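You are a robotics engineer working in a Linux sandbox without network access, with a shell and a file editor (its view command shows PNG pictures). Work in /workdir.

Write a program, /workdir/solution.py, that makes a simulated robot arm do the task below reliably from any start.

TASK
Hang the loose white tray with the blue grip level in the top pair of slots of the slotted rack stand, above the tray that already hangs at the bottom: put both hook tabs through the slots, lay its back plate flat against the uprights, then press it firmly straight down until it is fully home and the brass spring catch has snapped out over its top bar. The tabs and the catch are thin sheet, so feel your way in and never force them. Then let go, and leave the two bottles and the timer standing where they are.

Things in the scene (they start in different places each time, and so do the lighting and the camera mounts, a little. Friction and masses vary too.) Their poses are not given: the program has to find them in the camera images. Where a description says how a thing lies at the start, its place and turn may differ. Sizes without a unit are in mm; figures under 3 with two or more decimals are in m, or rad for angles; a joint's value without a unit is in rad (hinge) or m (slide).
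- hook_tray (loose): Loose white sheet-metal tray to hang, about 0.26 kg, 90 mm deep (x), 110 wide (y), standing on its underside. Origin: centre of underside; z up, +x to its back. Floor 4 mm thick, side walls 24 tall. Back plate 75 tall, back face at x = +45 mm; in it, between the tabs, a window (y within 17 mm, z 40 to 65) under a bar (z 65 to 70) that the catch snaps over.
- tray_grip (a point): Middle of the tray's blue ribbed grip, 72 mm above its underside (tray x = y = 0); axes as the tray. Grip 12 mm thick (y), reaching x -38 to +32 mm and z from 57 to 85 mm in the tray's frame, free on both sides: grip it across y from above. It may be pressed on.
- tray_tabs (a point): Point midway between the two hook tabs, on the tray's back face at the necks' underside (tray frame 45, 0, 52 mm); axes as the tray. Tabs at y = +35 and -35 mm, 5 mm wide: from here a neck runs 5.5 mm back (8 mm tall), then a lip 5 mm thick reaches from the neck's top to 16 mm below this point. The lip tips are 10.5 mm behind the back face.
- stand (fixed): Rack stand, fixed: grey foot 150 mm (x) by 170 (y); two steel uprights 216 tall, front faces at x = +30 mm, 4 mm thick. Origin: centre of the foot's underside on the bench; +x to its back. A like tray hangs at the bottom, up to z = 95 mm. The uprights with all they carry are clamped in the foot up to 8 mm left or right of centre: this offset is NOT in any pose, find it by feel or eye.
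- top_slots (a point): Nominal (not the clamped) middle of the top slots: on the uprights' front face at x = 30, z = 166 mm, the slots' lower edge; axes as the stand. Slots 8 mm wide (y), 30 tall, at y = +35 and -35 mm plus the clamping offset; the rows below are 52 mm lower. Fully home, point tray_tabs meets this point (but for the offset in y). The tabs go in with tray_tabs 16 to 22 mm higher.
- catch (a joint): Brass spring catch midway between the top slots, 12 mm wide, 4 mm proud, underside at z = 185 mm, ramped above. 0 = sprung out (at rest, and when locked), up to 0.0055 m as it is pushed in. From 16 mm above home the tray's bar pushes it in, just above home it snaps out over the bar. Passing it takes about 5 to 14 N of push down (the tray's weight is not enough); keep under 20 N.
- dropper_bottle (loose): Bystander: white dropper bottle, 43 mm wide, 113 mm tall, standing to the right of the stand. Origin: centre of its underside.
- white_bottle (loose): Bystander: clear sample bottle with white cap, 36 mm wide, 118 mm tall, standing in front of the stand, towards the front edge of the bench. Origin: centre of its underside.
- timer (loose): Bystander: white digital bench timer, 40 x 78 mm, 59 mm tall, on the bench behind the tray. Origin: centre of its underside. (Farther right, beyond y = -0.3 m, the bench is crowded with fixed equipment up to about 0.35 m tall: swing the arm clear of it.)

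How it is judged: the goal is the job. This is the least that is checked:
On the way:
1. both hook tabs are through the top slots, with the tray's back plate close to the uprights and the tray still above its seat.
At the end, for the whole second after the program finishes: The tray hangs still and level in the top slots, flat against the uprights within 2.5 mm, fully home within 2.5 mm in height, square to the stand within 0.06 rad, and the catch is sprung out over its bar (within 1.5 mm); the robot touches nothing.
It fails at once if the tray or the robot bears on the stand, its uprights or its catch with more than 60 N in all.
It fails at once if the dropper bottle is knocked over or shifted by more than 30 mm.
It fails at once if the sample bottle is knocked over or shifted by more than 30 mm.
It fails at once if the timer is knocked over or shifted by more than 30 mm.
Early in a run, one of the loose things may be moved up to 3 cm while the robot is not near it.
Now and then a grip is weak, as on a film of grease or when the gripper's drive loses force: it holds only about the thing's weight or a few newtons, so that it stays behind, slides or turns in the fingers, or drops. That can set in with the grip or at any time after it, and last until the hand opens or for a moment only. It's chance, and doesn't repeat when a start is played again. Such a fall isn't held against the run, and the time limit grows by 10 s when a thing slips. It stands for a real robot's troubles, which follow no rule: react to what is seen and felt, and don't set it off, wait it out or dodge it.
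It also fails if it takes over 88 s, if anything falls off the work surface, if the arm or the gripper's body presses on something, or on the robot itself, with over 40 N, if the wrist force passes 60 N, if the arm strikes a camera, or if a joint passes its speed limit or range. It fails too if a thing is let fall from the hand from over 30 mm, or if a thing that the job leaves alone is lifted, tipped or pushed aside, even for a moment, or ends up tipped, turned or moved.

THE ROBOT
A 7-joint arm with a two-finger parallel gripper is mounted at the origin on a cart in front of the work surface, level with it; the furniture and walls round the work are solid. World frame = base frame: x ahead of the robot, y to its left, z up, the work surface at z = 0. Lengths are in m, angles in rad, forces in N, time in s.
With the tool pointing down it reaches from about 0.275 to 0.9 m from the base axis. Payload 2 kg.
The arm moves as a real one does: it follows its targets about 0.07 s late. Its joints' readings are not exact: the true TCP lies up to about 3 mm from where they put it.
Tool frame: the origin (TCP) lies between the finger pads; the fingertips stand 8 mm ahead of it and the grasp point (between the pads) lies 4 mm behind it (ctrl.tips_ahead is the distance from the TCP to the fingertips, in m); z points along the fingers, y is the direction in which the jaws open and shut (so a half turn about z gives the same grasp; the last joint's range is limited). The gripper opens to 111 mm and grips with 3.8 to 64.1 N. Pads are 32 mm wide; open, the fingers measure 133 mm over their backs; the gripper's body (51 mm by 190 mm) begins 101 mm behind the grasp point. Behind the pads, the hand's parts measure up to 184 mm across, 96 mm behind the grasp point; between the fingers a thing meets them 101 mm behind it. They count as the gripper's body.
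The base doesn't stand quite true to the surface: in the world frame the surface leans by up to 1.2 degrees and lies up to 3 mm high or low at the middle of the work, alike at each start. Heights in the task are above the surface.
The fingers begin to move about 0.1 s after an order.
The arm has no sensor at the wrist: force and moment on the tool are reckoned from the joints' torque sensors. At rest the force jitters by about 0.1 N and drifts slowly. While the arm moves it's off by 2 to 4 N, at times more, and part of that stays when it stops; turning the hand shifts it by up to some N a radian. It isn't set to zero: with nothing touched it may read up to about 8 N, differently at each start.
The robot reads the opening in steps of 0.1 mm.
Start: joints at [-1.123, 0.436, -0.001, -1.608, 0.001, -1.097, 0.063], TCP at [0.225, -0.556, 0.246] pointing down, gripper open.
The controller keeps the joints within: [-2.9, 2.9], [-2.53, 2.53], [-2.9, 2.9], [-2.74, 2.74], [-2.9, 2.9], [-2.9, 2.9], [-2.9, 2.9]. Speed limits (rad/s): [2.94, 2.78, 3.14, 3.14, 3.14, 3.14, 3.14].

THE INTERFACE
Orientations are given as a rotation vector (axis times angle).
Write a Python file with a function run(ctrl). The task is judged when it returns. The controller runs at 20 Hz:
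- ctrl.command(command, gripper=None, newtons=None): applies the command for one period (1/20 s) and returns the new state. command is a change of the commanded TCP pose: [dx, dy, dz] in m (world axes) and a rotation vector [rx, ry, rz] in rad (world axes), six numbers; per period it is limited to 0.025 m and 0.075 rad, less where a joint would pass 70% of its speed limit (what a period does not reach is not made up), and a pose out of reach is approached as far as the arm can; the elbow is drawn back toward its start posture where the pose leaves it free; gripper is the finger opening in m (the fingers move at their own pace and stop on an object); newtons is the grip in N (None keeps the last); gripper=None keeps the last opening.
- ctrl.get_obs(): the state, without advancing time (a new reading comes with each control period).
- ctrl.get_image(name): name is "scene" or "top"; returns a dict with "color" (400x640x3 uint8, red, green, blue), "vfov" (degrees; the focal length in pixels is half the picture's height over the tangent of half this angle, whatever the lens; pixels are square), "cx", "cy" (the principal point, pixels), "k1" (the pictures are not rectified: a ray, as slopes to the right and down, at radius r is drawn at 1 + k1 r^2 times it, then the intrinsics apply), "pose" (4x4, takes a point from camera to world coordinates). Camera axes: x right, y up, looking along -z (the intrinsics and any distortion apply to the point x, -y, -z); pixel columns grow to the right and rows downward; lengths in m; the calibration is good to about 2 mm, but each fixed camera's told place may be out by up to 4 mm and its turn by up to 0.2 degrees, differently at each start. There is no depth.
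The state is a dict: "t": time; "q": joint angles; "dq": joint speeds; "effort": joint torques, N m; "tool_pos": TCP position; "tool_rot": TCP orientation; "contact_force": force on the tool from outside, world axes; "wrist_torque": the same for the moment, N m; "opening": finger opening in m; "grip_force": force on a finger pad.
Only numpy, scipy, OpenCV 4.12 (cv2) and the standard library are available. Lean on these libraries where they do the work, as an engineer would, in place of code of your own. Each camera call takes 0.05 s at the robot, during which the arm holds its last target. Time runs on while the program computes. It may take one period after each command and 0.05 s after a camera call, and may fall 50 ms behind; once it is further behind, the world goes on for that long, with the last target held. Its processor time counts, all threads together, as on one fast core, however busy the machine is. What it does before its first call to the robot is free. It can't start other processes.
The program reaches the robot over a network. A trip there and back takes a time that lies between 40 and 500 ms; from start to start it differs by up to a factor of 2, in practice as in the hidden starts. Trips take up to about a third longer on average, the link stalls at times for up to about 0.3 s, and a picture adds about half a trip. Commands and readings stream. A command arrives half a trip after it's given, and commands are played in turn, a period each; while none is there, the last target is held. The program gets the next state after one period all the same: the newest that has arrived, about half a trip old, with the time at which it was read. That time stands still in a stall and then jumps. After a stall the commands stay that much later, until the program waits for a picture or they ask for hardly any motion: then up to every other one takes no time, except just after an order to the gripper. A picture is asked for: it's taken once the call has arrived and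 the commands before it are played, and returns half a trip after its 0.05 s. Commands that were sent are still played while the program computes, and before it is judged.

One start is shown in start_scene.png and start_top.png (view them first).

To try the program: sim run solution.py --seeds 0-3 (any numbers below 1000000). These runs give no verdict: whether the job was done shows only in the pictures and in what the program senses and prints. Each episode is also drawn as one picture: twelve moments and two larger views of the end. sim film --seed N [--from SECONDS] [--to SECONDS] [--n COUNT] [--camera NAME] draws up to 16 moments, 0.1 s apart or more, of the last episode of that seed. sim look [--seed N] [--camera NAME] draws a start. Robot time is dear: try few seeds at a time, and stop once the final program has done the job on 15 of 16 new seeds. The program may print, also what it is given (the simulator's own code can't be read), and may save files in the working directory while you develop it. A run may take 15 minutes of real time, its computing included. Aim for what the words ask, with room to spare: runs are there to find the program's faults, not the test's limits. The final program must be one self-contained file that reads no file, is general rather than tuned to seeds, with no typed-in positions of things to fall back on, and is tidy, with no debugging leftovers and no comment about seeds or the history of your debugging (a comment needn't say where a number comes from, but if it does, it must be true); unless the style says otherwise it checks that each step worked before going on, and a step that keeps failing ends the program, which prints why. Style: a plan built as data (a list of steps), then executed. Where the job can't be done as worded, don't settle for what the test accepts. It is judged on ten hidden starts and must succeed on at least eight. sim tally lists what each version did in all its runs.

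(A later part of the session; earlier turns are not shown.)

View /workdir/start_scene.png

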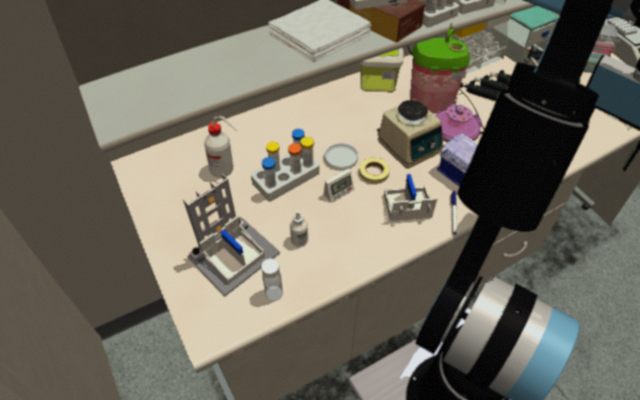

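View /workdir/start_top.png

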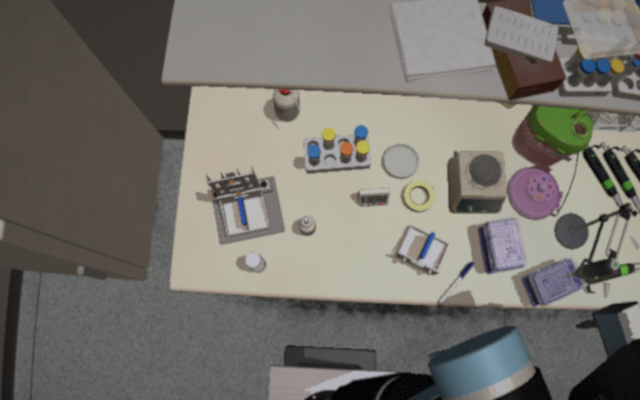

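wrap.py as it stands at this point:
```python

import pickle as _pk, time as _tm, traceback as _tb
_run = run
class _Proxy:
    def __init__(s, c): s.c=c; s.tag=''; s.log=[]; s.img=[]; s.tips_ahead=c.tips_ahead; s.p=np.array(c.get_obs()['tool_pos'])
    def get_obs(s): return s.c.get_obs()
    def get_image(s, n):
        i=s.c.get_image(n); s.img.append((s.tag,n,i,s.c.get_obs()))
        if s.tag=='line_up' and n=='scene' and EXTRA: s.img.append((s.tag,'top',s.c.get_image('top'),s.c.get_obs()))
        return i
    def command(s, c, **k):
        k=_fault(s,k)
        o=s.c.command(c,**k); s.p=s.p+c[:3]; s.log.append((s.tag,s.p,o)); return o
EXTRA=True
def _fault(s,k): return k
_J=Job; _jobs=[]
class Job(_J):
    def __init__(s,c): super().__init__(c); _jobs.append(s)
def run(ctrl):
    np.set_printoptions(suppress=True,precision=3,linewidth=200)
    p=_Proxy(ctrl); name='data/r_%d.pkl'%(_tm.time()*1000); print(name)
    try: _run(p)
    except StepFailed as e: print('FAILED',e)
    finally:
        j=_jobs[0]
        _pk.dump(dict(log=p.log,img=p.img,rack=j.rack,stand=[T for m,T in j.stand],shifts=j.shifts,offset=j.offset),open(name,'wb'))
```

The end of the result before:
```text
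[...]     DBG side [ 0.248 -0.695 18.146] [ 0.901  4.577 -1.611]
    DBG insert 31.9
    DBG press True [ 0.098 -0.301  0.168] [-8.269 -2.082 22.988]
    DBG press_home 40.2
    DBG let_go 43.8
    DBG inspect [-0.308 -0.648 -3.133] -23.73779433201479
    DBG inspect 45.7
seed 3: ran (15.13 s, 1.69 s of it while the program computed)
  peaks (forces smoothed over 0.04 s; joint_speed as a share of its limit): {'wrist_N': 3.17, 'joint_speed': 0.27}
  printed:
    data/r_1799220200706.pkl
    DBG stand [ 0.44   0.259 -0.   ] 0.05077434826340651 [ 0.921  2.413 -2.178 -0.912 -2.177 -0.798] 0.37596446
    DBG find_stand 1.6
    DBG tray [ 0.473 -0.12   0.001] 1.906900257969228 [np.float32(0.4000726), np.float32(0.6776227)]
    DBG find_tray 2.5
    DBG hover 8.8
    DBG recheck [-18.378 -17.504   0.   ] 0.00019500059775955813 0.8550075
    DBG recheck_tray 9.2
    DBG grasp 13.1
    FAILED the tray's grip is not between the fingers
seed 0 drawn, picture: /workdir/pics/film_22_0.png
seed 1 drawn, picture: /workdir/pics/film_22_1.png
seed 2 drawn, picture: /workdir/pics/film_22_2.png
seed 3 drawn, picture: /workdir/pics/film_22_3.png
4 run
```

View /workdir/pics/film_22_1.png

```bash
cd /workdir; sed -i "s/name='data\/r_%d.pkl'%(_tm.time()\*1000)/name='data\/r_%d_%d.pkl'%(_tm.time(),abs(ctrl.get_obs()['contact_force'][0])*1e4)/" wrap.py; cat > v2.py <<'E'
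import pickle,sys,numpy as np
np.set_printoptions(suppress=True,precision=2,linewidth=200)
L=pickle.load(open(sys.argv[1],'rb'));R=L['rack']
for k,(tag,p,o) in enumerate(L['log']):
    if tag in sys.argv[3:] and k%int(sys.argv[2])==0: print(tag,round(o['t'],2),(p-R[:3,3])@R[:3,:3]*1e3,(o['tool_pos']-p)@R[:3,:3]*1e3,o['contact_force']@R[:3,:3],round(o['opening']*1e3,1),round(o['grip_force'],1))
E
ls data/r_*; python3 v2.py data/r_1799220200801.pkl 3 press_home; python3 v2.py data/r_1799220200706.pkl 2 carry grasp | head -90; sim film --seed 3 --from 11.5 --to 15.1 --n 8
```

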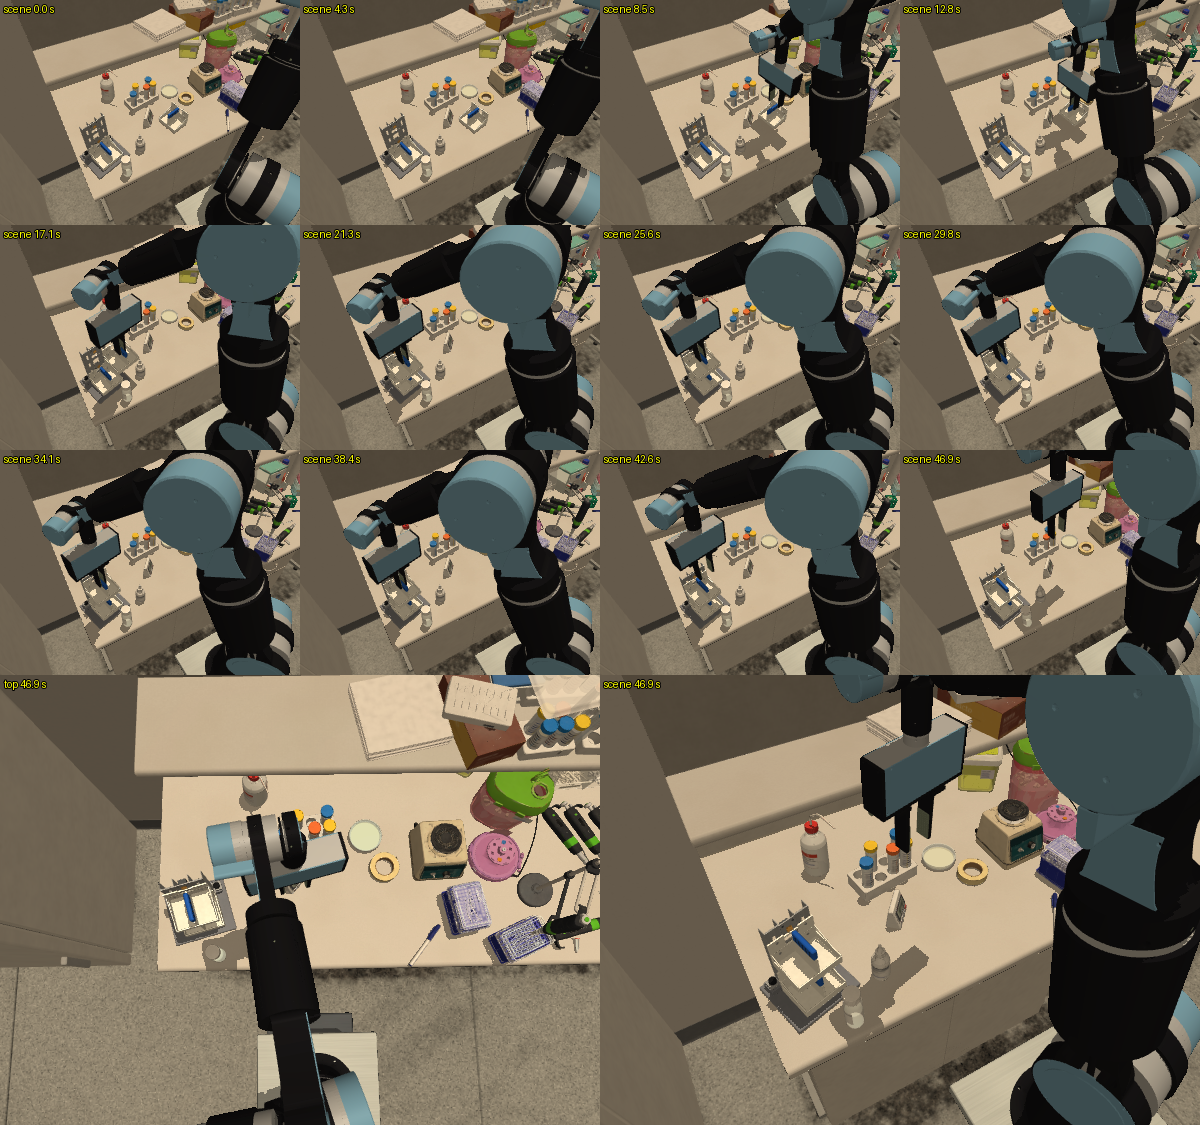

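```text
data/r_1799220200706.pkl
data/r_1799220200801.pkl
press_home 32.23 [ -9.63   0.89 200.17] [-1.39 -2.06 -0.67] [-2.95  6.21 -3.94] 11.8 59.9
press_home 32.39 [ -9.63   0.89 200.17] [-1.64 -0.58 -0.28] [-2.59  2.36 -4.07] 11.8 59.9
press_home 32.53 [ -9.63   0.89 200.17] [-1.62  0.03 -0.13] [-2.78  2.33 -3.62] 11.8 59.9
press_home 32.66 [ -9.63   0.89 200.17] [-1.62  0.02 -0.14] [-2.78  2.26 -3.49] 11.8 59.9
press_home 32.83 [ -9.63   0.89 199.72] [-1.62  0.03  0.32] [-2.8   2.36 -3.66] 11.8 59.9
press_home 32.96 [ -9.63   0.89 199.27] [-1.62  0.02  0.77] [-2.8   2.34 -3.6 ] 11.8 59.9
press_home 33.12 [ -9.63   0.89 198.82] [-1.61  0.05  1.  ] [-3.1   3.19 -2.16] 11.8 59.9
press_home 33.27 [ -9.63   0.89 198.37] [-1.58  0.07  1.17] [-4.02  3.26 -1.89] 11.8 59.9
press_home 33.44 [ -9.63   0.89 197.92] [-1.56  0.09  1.3 ] [-4.89  3.28 -1.76] 11.8 59.9
press_home 33.58 [ -9.63   0.89 197.47] [-1.55  0.1   1.36] [-5.33  3.49 -1.59] 11.8 59.9
press_home 33.74 [ -9.63   0.89 197.02] [-1.54  0.09  1.33] [-5.24  3.48 -1.59] 11.8 59.9
press_home 33.88 [ -9.63   0.89 196.57] [-1.55  0.15  1.38] [-5.17  3.13 -1.71] 11.8 59.9
press_home 34.03 [ -9.63   0.89 196.12] [-1.54  0.2   1.36] [-4.93  3.11 -1.87] 11.8 59.9
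press_home 34.18 [ -9.63   0.89 195.67] [-1.54  0.23  1.37] [-5.05  3.25 -1.36] 11.8 59.9
press_home 34.33 [ -9.63   0.89 195.22] [-1.56  0.26  1.42] [-5.59  3.2  -0.53] 11.8 59.9
press_home 34.48 [ -9.63   0.89 194.77] [-1.58  0.26  1.52] [-5.93  3.14  0.29] 11.8 59.9
press_home 34.64 [ -9.63   0.89 194.32] [-1.6   0.23  1.57] [-6.38  3.57  1.47] 11.8 59.9
press_home 34.79 [ -9.63   0.89 193.87] [-1.62  0.18  1.66] [-6.68  3.32  1.9 ] 11.8 59.9
press_home 34.94 [ -9.63   0.89 193.42] [-1.63  0.13  1.68] [-6.69  3.14  1.99] 11.8 59.9
press_home 35.09 [ -9.63   0.89 192.97] [-1.63  0.09  1.68] [-6.75  3.29  2.21] 11.8 59.9
press_home 35.24 [ -9.63   0.89 192.52] [-1.64  0.07  1.69] [-6.87  3.32  2.56] 11.8 59.9
press_home 35.38 [ -9.63   0.89 192.07] [-1.65  0.06  1.72] [-7.    3.25  2.44] 11.8 59.9
press_home 35.51 [ -9.63   0.89 191.62] [-1.66  0.05  1.79] [-7.15  3.24  2.62] 11.8 59.9
press_home 35.69 [ -9.63   0.89 191.17] [-1.67  0.03  1.7 ] [-7.15  3.35  2.61] 11.8 59.9
press_home 35.83 [ -9.63   0.89 190.72] [-1.67  0.01  1.73] [-7.33  3.64  2.88] 11.8 59.9
press_home 35.99 [ -9.63   0.89 190.27] [-1.68 -0.01  1.7 ] [-7.41  3.34  3.19] 11.8 59.9
press_home 36.12 [ -9.63   0.89 189.82] [-1.68 -0.03  1.76] [-7.46  3.3   3.06] 11.8 59.9
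press_home 36.28 [ -9.63   0.89 189.37] [-1.69 -0.02  1.74] [-7.57  3.35  3.16] 11.8 59.9
press_home 36.43 [ -9.63   0.89 188.92] [-1.69 -0.02  1.75] [-7.63  3.17  3.3 ] 11.8 59.9
press_home 36.58 [ -9.63   0.89 188.47] [-1.69 -0.01  1.76] [-7.49  3.12  3.05] 11.8 59.9
press_home 36.74 [ -9.63   0.89 188.02] [-1.69 -0.03  1.74] [-7.53  3.04  3.2 ] 11.8 59.9
press_home 36.89 [ -9.63   0.89 187.57] [-1.7  -0.02  1.75] [-7.73  2.86  3.22] 11.8 59.9
press_home 37.04 [ -9.63   0.89 187.12] [-1.78  0.03  1.36] [-5.83  2.45 -0.96] 11.8 59.9
press_home 37.18 [ -9.63   0.89 186.67] [-1.76  0.02  1.25] [-5.98  2.76 -0.84] 11.8 59.9
press_home 37.34 [ -9.63   0.89 186.22] [-1.76  0.02  1.25] [-5.82  2.76 -0.99] 11.8 59.9
press_home 37.49 [ -9.63   0.89 185.77] [-1.77  0.02  1.25] [-5.72  2.7  -1.19] 11.8 59.9
press_home 37.64 [ -9.63   0.89 185.32] [-1.77  0.01  1.25] [-5.6   2.67 -1.21] 11.8 59.9
press_home 37.78 [ -9.63   0.89 184.87] [-1.77  0.01  1.27] [-5.71  2.71 -0.92] 11.8 59.9
press_home 37.93 [ -9.63   0.89 184.42] [-1.77 -0.    1.27] [-5.75  3.02 -1.13] 11.8 59.9
press_home 38.09 [ -9.63   0.89 183.97] [-1.77 -0.03  1.24] [-5.71  3.18 -1.3 ] 11.8 59.9
press_home 38.23 [ -9.63   0.89 183.52] [-1.78 -0.06  1.26] [-5.47  3.1  -1.34] 11.8 59.9
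press_home 38.38 [ -9.63   0.89 183.07] [-1.81 -0.08  1.13] [-4.77  2.43 -2.25] 11.8 59.9
press_home 38.52 [ -9.63   0.89 182.62] [-1.78 -0.07  1.25] [-5.39  2.38 -1.36] 11.8 59.9
press_home 38.69 [ -9.63   0.89 182.17] [-1.78 -0.08  1.24] [-5.25  2.58 -1.34] 11.8 59.9
press_home 38.83 [ -9.63   0.89 181.72] [-1.58 -0.03  1.06] [-4.01  2.62 -2.07] 11.8 59.9
press_home 38.98 [ -9.63   0.89 181.27] [-1.56  0.05  1.27] [-4.48  2.15 -1.42] 11.8 59.9
press_home 39.14 [ -9.63   0.89 180.82] [-1.54  0.12  1.3 ] [-4.72  2.78 -1.05] 11.8 59.9
press_home 39.28 [ -9.63   0.89 180.37] [-1.52  0.09  1.6 ] [-6.1   2.73  2.34] 11.8 59.9
press_home 39.43 [ -9.63   0.89 179.92] [-1.51  0.06  1.93] [-6.89  2.37  5.38] 11.8 60.0
press_home 39.59 [ -9.63   0.89 179.47] [-1.5   0.05  2.29] [-8.2   2.4   9.07] 11.8 60.0
press_home 39.74 [ -9.63   0.89 179.02] [-1.49  0.04  2.69] [-9.46  2.24 12.43] 11.8 60.0
press_home 39.85 [ -9.63   0.89 178.87] [-1.49  0.03  2.8 ] [-10.12   2.31  15.13] 11.8 60.0
press_home 40.04 [ -9.63   0.89 178.87] [-1.49  0.03  2.75] [-11.2    2.25  18.71] 11.8 60.0
press_home 40.19 [ -9.63   0.89 178.87] [-1.49  0.03  2.75] [-11.11   2.2   18.6 ] 11.8 60.0
grasp 9.82 [   8.23 -292.35  151.4 ] [-0.09  0.02  0.93] [  1.71 -12.58  -4.69] 45.0 0.0
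grasp 9.92 [   8.67 -293.46  147.11] [-0.47  0.99  5.22] [  1.68 -12.69  -4.5 ] 45.0 0.0
grasp 10.02 [   9.43 -295.38  139.71] [-1.28  3.05 12.58] [  1.38 -12.88  -4.41] 45.0 0.0
grasp 10.1 [  10.38 -297.77  130.44] [-1.6   5.43 20.83] [  1.41 -12.02  -3.54] 45.0 0.0
grasp 10.19 [  11.39 -300.33  120.56] [-0.83  6.74 26.54] [  2.24 -11.69  -3.63] 45.0 0.0
grasp 10.32 [  12.34 -302.72  111.29] [-1.64  6.22 24.32] [  2.44 -12.27  -4.23] 45.0 0.0
grasp 10.41 [  13.1  -304.64  103.89] [-2.24  5.66 21.88] [  1.88 -11.33  -4.59] 45.0 0.0
grasp 10.52 [  13.54 -305.75   99.6 ] [-1.93  3.82 15.2 ] [  1.65 -10.87  -5.24] 45.0 0.0
grasp 10.61 [  13.61 -305.9    99.  ] [-1.29  1.81  7.96] [  2.23 -11.35  -4.8 ] 45.0 0.0
grasp 10.72 [  13.61 -305.9    99.  ] [-0.71  0.06  1.54] [  2.29 -11.59  -4.18] 45.0 0.0
grasp 10.8 [  13.61 -305.9    99.  ] [-0.64 -0.53 -0.52] [  2.11 -11.42  -4.55] 45.0 0.0
grasp 10.91 [  13.61 -305.9    99.  ] [-1.06 -0.5  -0.42] [  2.07 -11.2   -4.12] 45.0 0.0
grasp 11.01 [  13.61 -305.9    99.  ] [-0.49 -0.07  0.22] [  2.11 -11.22  -4.79] 45.0 0.0
grasp 11.12 [  13.61 -305.9    98.  ] [0.09 0.14 1.87] [  1.73 -11.68  -5.09] 45.0 0.0
grasp 11.21 [  13.61 -305.9    96.  ] [0.35 0.16 4.17] [  1.72 -11.58  -5.17] 45.0 0.0
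grasp 11.31 [  13.61 -305.9    94.  ] [0.36 0.11 5.95] [  1.67 -11.6   -5.14] 45.0 0.0
grasp 11.39 [  13.61 -305.9    92.  ] [ 0.08 -0.05  6.73] [  1.38 -11.63  -4.91] 45.0 0.0
grasp 11.52 [  13.61 -305.9    90.  ] [ 0.15 -0.06  5.63] [  1.69 -11.52  -5.2 ] 45.0 0.0
grasp 11.6 [  13.61 -305.9    88.  ] [ 0.16 -0.03  5.71] [  1.61 -11.31  -4.89] 45.0 0.0
grasp 11.7 [  13.61 -305.9    86.  ] [0.35 0.06 5.77] [  1.87 -11.36  -4.93] 45.0 0.0
grasp 11.81 [  13.61 -305.9    84.  ] [0.54 0.12 5.78] [  2.26 -11.29  -4.98] 45.0 0.0
grasp 11.91 [  13.61 -305.9    82.  ] [0.34 0.04 5.76] [  2.68 -11.22  -5.  ] 45.0 0.0
grasp 12.02 [  13.61 -305.9    80.  ] [ 0.16 -0.03  5.52] [  2.8  -11.6   -5.45] 45.0 0.0
grasp 12.1 [  13.61 -305.9    78.  ] [ 0.1  -0.05  5.82] [  2.69 -11.48  -5.25] 45.0 0.0
grasp 12.22 [  13.61 -305.9    76.  ] [ 0.05 -0.07  5.46] [  2.48 -11.26  -5.38] 45.0 0.0
grasp 12.29 [  13.61 -305.9    74.  ] [ 0.03 -0.08  5.95] [  2.05 -11.09  -5.18] 45.0 0.0
grasp 12.4 [  13.61 -305.9    72.  ] [ 0.02 -0.08  5.79] [  1.65 -11.18  -4.89] 45.0 0.0
grasp 12.51 [  13.61 -305.9    70.  ] [ 0.01 -0.09  5.62] [  2.43 -10.81  -4.92] 45.0 0.0
grasp 12.6 [  13.61 -305.9    68.  ] [ 0.   -0.09  5.78] [  2.57 -10.72  -4.82] 45.0 0.0
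grasp 12.7 [  13.61 -305.9    67.  ] [ 0.   -0.08  4.78] [  2.41 -10.82  -5.02] 45.0 0.0
grasp 12.8 [  13.61 -305.9    67.  ] [-0.01 -0.08  2.78] [  2.63 -10.29  -4.99] 45.0 0.0
grasp 12.89 [  13.61 -305.9    67.  ] [-0.01 -0.09  0.95] [  2.7  -10.88  -4.84] 45.0 0.0
grasp 13.02 [  13.61 -305.9    67.  ] [-0.6  -0.3  -0.18] [  3.07 -11.1   -4.8 ] 45.0 0.0
grasp 13.11 [  13.61 -305.9    67.  ] [-0.85 -0.42 -0.07] [  2.96 -11.04  -4.83] 45.0 0.0
grasp 13.18 [  13.61 -305.9    67.  ] [-0.67 -0.35  0.14] [  2.85 -11.05  -4.71] 45.0 0.0
grasp 13.32 [  13.61 -305.9    67.  ] [ 0.02 -0.08  0.58] [  2.77 -11.71  -4.93] 45.0 0.0
grasp 13.41 [  13.61 -305.9    67.  ] [ 0.19 -0.01  0.59] [  2.39 -11.71  -4.97] 38.7 0.0
grasp 13.52 [  13.61 -305.9    67.  ] [ 0.19 -0.01  0.54] [  1.4  -13.68  -1.64] 11.8 41.7
grasp 13.57 [  13.61 -305.9    67.  ] [ 0.11 -0.06  0.53] [  2.23 -11.38  -3.06] 11.8 59.9
grasp 13.71 [  13.61 -305.9    67.  ] [ 0.1  -0.06  0.52] [  2.08 -11.32  -2.55] 11.8 59.9
carry 13.81 [  13.61 -305.9    69.35] [ 0.11 -0.06 -1.82] [  1.84 -11.27  -1.85] 11.8 60.0
carry 13.91 [  13.61 -305.9    75.9 ] [ 0.11 -0.06 -8.38] [  1.86 -11.19  -1.15] 11.8 60.0
carry 14.02 [  13.61 -305.9    85.93] [ -0.24  -0.15 -18.29] [  2.53 -11.25  -7.62] 11.8 59.9
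carry 14.12 [  13.61 -305.9    98.7 ] [ -1.76  -0.68 -28.51] [  1.95 -11.48  -8.39] 11.8 59.9
carry 14.21 [  13.61 -305.9   113.49] [ -1.57  -0.69 -35.79] [  1.85 -11.46  -8.52] 11.8 59.9
carry 14.32 [  13.61 -305.9   129.55] [ -0.52  -0.29 -38.11] [  1.67 -11.67  -7.86] 11.8 59.9
carry 14.42 [  13.61 -305.9   146.16] [ -0.07   0.06 -39.94] [  2.5  -11.95  -7.79] 11.8 59.9
carry 14.5 [  13.61 -305.9   162.6 ] [ -0.1    0.28 -43.33] [  2.04 -11.57  -7.5 ] 11.8 59.9
carry 14.61 [  13.61 -305.9   178.11] [ -0.14   0.4  -41.04] [  2.48 -12.22  -8.31] 11.8 59.9
carry 14.72 [  13.61 -305.9   191.98] [ -0.08   0.45 -36.7 ] [  1.63 -11.34  -8.43] 11.8 59.9
carry 14.79 [  13.61 -305.9   203.47] [ -0.03   0.49 -35.87] [  2.42 -11.49  -8.21] 11.8 59.9
carry 14.91 [  13.61 -305.9   211.86] [  0.03   0.54 -26.43] [  2.52 -12.12  -7.99] 11.8 59.9
carry 15.01 [  13.61 -305.9   216.4 ] [  0.08   0.57 -17.76] [  1.73 -11.37  -7.59] 11.8 59.9
carry 15.11 [  13.57 -305.81  217.  ] [ 0.25  0.36 -7.99] [  1.55 -12.01  -6.75] 11.8 59.9
carry 15.2 [  13.25 -305.04  217.  ] [ 0.59 -0.55 -1.84] [  1.57 -12.37  -6.5 ] 11.8 59.9
carry 15.32 [  12.65 -303.55  217.  ] [ 1.14 -2.19  0.95] [  2.1  -12.33  -7.09] 11.8 59.9
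carry 15.42 [  11.76 -301.38  217.  ] [ 1.79 -4.35  0.89] [  1.66 -12.53  -7.48] 11.8 59.9
carry 15.52 [  10.62 -298.58  217.  ] [ 2.41 -6.53  0.56] [  1.49 -12.98  -7.45] 11.8 59.9
carry 15.62 [   9.24 -295.19  217.  ] [ 2.88 -8.12  0.3 ] [  2.62 -12.54  -7.17] 11.8 59.9
carry 15.71 [   7.64 -291.25  217.  ] [ 3.56 -9.66  0.29] [  2.85 -11.43  -7.11] 11.8 59.9
carry 15.8 [   5.83 -286.82  217.  ] [  4.22 -11.3    0.31] [  1.72 -11.56  -8.06] 11.8 59.9
carry 15.91 [   3.83 -281.92  217.  ] [  4.58 -12.32   0.32] [  0.19 -11.38  -7.68] 11.8 59.9
carry 15.97 [   1.67 -276.62  217.  ] [  5.62 -14.93   0.33] [  0.36 -10.79  -7.69] 11.8 59.9
carry 16.11 [  -0.64 -270.95  217.  ] [  5.42 -14.55   0.33] [ -0.29 -11.54  -7.35] 11.8 59.9
carry 16.19 [  -3.08 -264.95  217.  ] [  6.14 -16.35   0.34] [  0.33 -11.7   -7.83] 11.8 59.9
carry 16.3 [  -5.64 -258.68  217.  ] [  6.3  -16.76   0.34] [ -1.1  -11.91  -7.31] 11.8 59.9
carry 16.4 [  -8.29 -252.18  217.  ] [  6.6  -17.48   0.34] [ -2.26 -12.04  -7.59] 11.8 59.9
carry 16.52 [ -11.02 -245.48  217.  ] [  6.47 -17.02   0.34] [ -1.5  -10.86  -7.86] 11.8 59.9
carry 16.62 [ -13.8  -238.64  217.  ] [  6.74 -17.53   0.34] [ -2.73 -10.49  -7.68] 11.8 59.9
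carry 16.71 [ -16.63 -231.7   217.  ] [  7.35 -18.81   0.33] [-3.72 -9.74 -7.93] 11.8 59.9
carry 16.82 [ -19.48 -224.7   217.  ] [  7.31 -18.57   0.36] [-3.4  -9.94 -8.44] 11.8 59.9
carry 16.91 [ -22.34 -217.7   217.  ] [  7.55 -19.21   0.35] [ -3.   -10.12  -7.52] 11.8 59.9
carry 17.02 [ -25.18 -210.72  217.  ] [  7.29 -18.59   0.34] [-4.32 -9.39 -7.09] 11.8 59.9
carry 17.11 [ -27.99 -203.83  217.  ] [  7.48 -19.04   0.34] [-4.77 -8.1  -6.41] 11.8 59.9
carry 17.22 [ -30.75 -197.06  217.  ] [  7.14 -18.22   0.34] [-5.47 -7.6  -7.6 ] 11.8 59.9
carry 17.32 [ -33.44 -190.45  217.  ] [  6.99 -17.86   0.33] [-5.66 -7.38 -7.78] 11.8 59.9
carry 17.39 [ -36.05 -184.05  217.  ] [  7.49 -19.09   0.33] [-4.8  -7.42 -7.73] 11.8 59.9
carry 17.51 [ -38.55 -177.92  217.  ] [  6.77 -17.35   0.32] [-5.53 -7.81 -8.63] 11.8 59.9
carry 17.6 [ -40.93 -172.08  217.  ] [  6.68 -17.16   0.32] [-6.69 -5.62 -9.5 ] 11.8 59.9
carry 17.72 [ -43.17 -166.58  217.  ] [  5.91 -15.25   0.31] [-6.99 -3.55 -8.03] 11.8 59.9
carry 17.81 [ -45.25 -161.48  217.  ] [  5.72 -14.8    0.3 ] [-6.74 -3.03 -7.56] 11.8 59.9
carry 17.91 [ -47.15 -156.81  217.  ] [  5.27 -13.72   0.29] [-5.8  -2.68 -8.19] 11.8 59.9
carry 18.01 [ -48.86 -152.62  217.  ] [  4.77 -12.51   0.28] [-5.1  -2.29 -6.9 ] 11.8 59.9
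carry 18.12 [ -50.35 -148.95  217.  ] [  4.07 -10.79   0.27] [-4.86 -1.38 -7.19] 11.8 59.9
carry 18.21 [ -51.62 -145.84  217.  ] [ 3.64 -9.73  0.27] [-5.99 -1.74 -8.02] 11.8 59.9
carry 18.31 [ -52.63 -143.35  217.  ] [ 2.99 -8.17  0.25] [-4.84 -2.06 -7.91] 11.8 59.9
carry 18.38 [ -53.38 -141.52  217.  ] [ 2.75 -7.6   0.24] [-4.98 -1.82 -7.42] 11.8 59.9
carry 18.5 [ -53.84 -140.39  217.  ] [ 1.73 -5.05  0.26] [-4.6  -1.32 -6.76] 11.8 59.9
carry 18.62 [ -54. -140.  217.] [ 1.3  -3.8   0.36] [-4.63 -1.11 -6.96] 11.8 59.9
carry 18.7 [ -53.83 -137.64  217.  ] [ 0.71 -5.19  0.34] [-4.55 -0.96 -7.26] 11.8 59.9
picture: /workdir/pics/part_1_3.png
Exception ignored on flushing sys.stdout:
BrokenPipeError: [Errno 32] Broken pipe
```

View /workdir/pics/part_1_3.png

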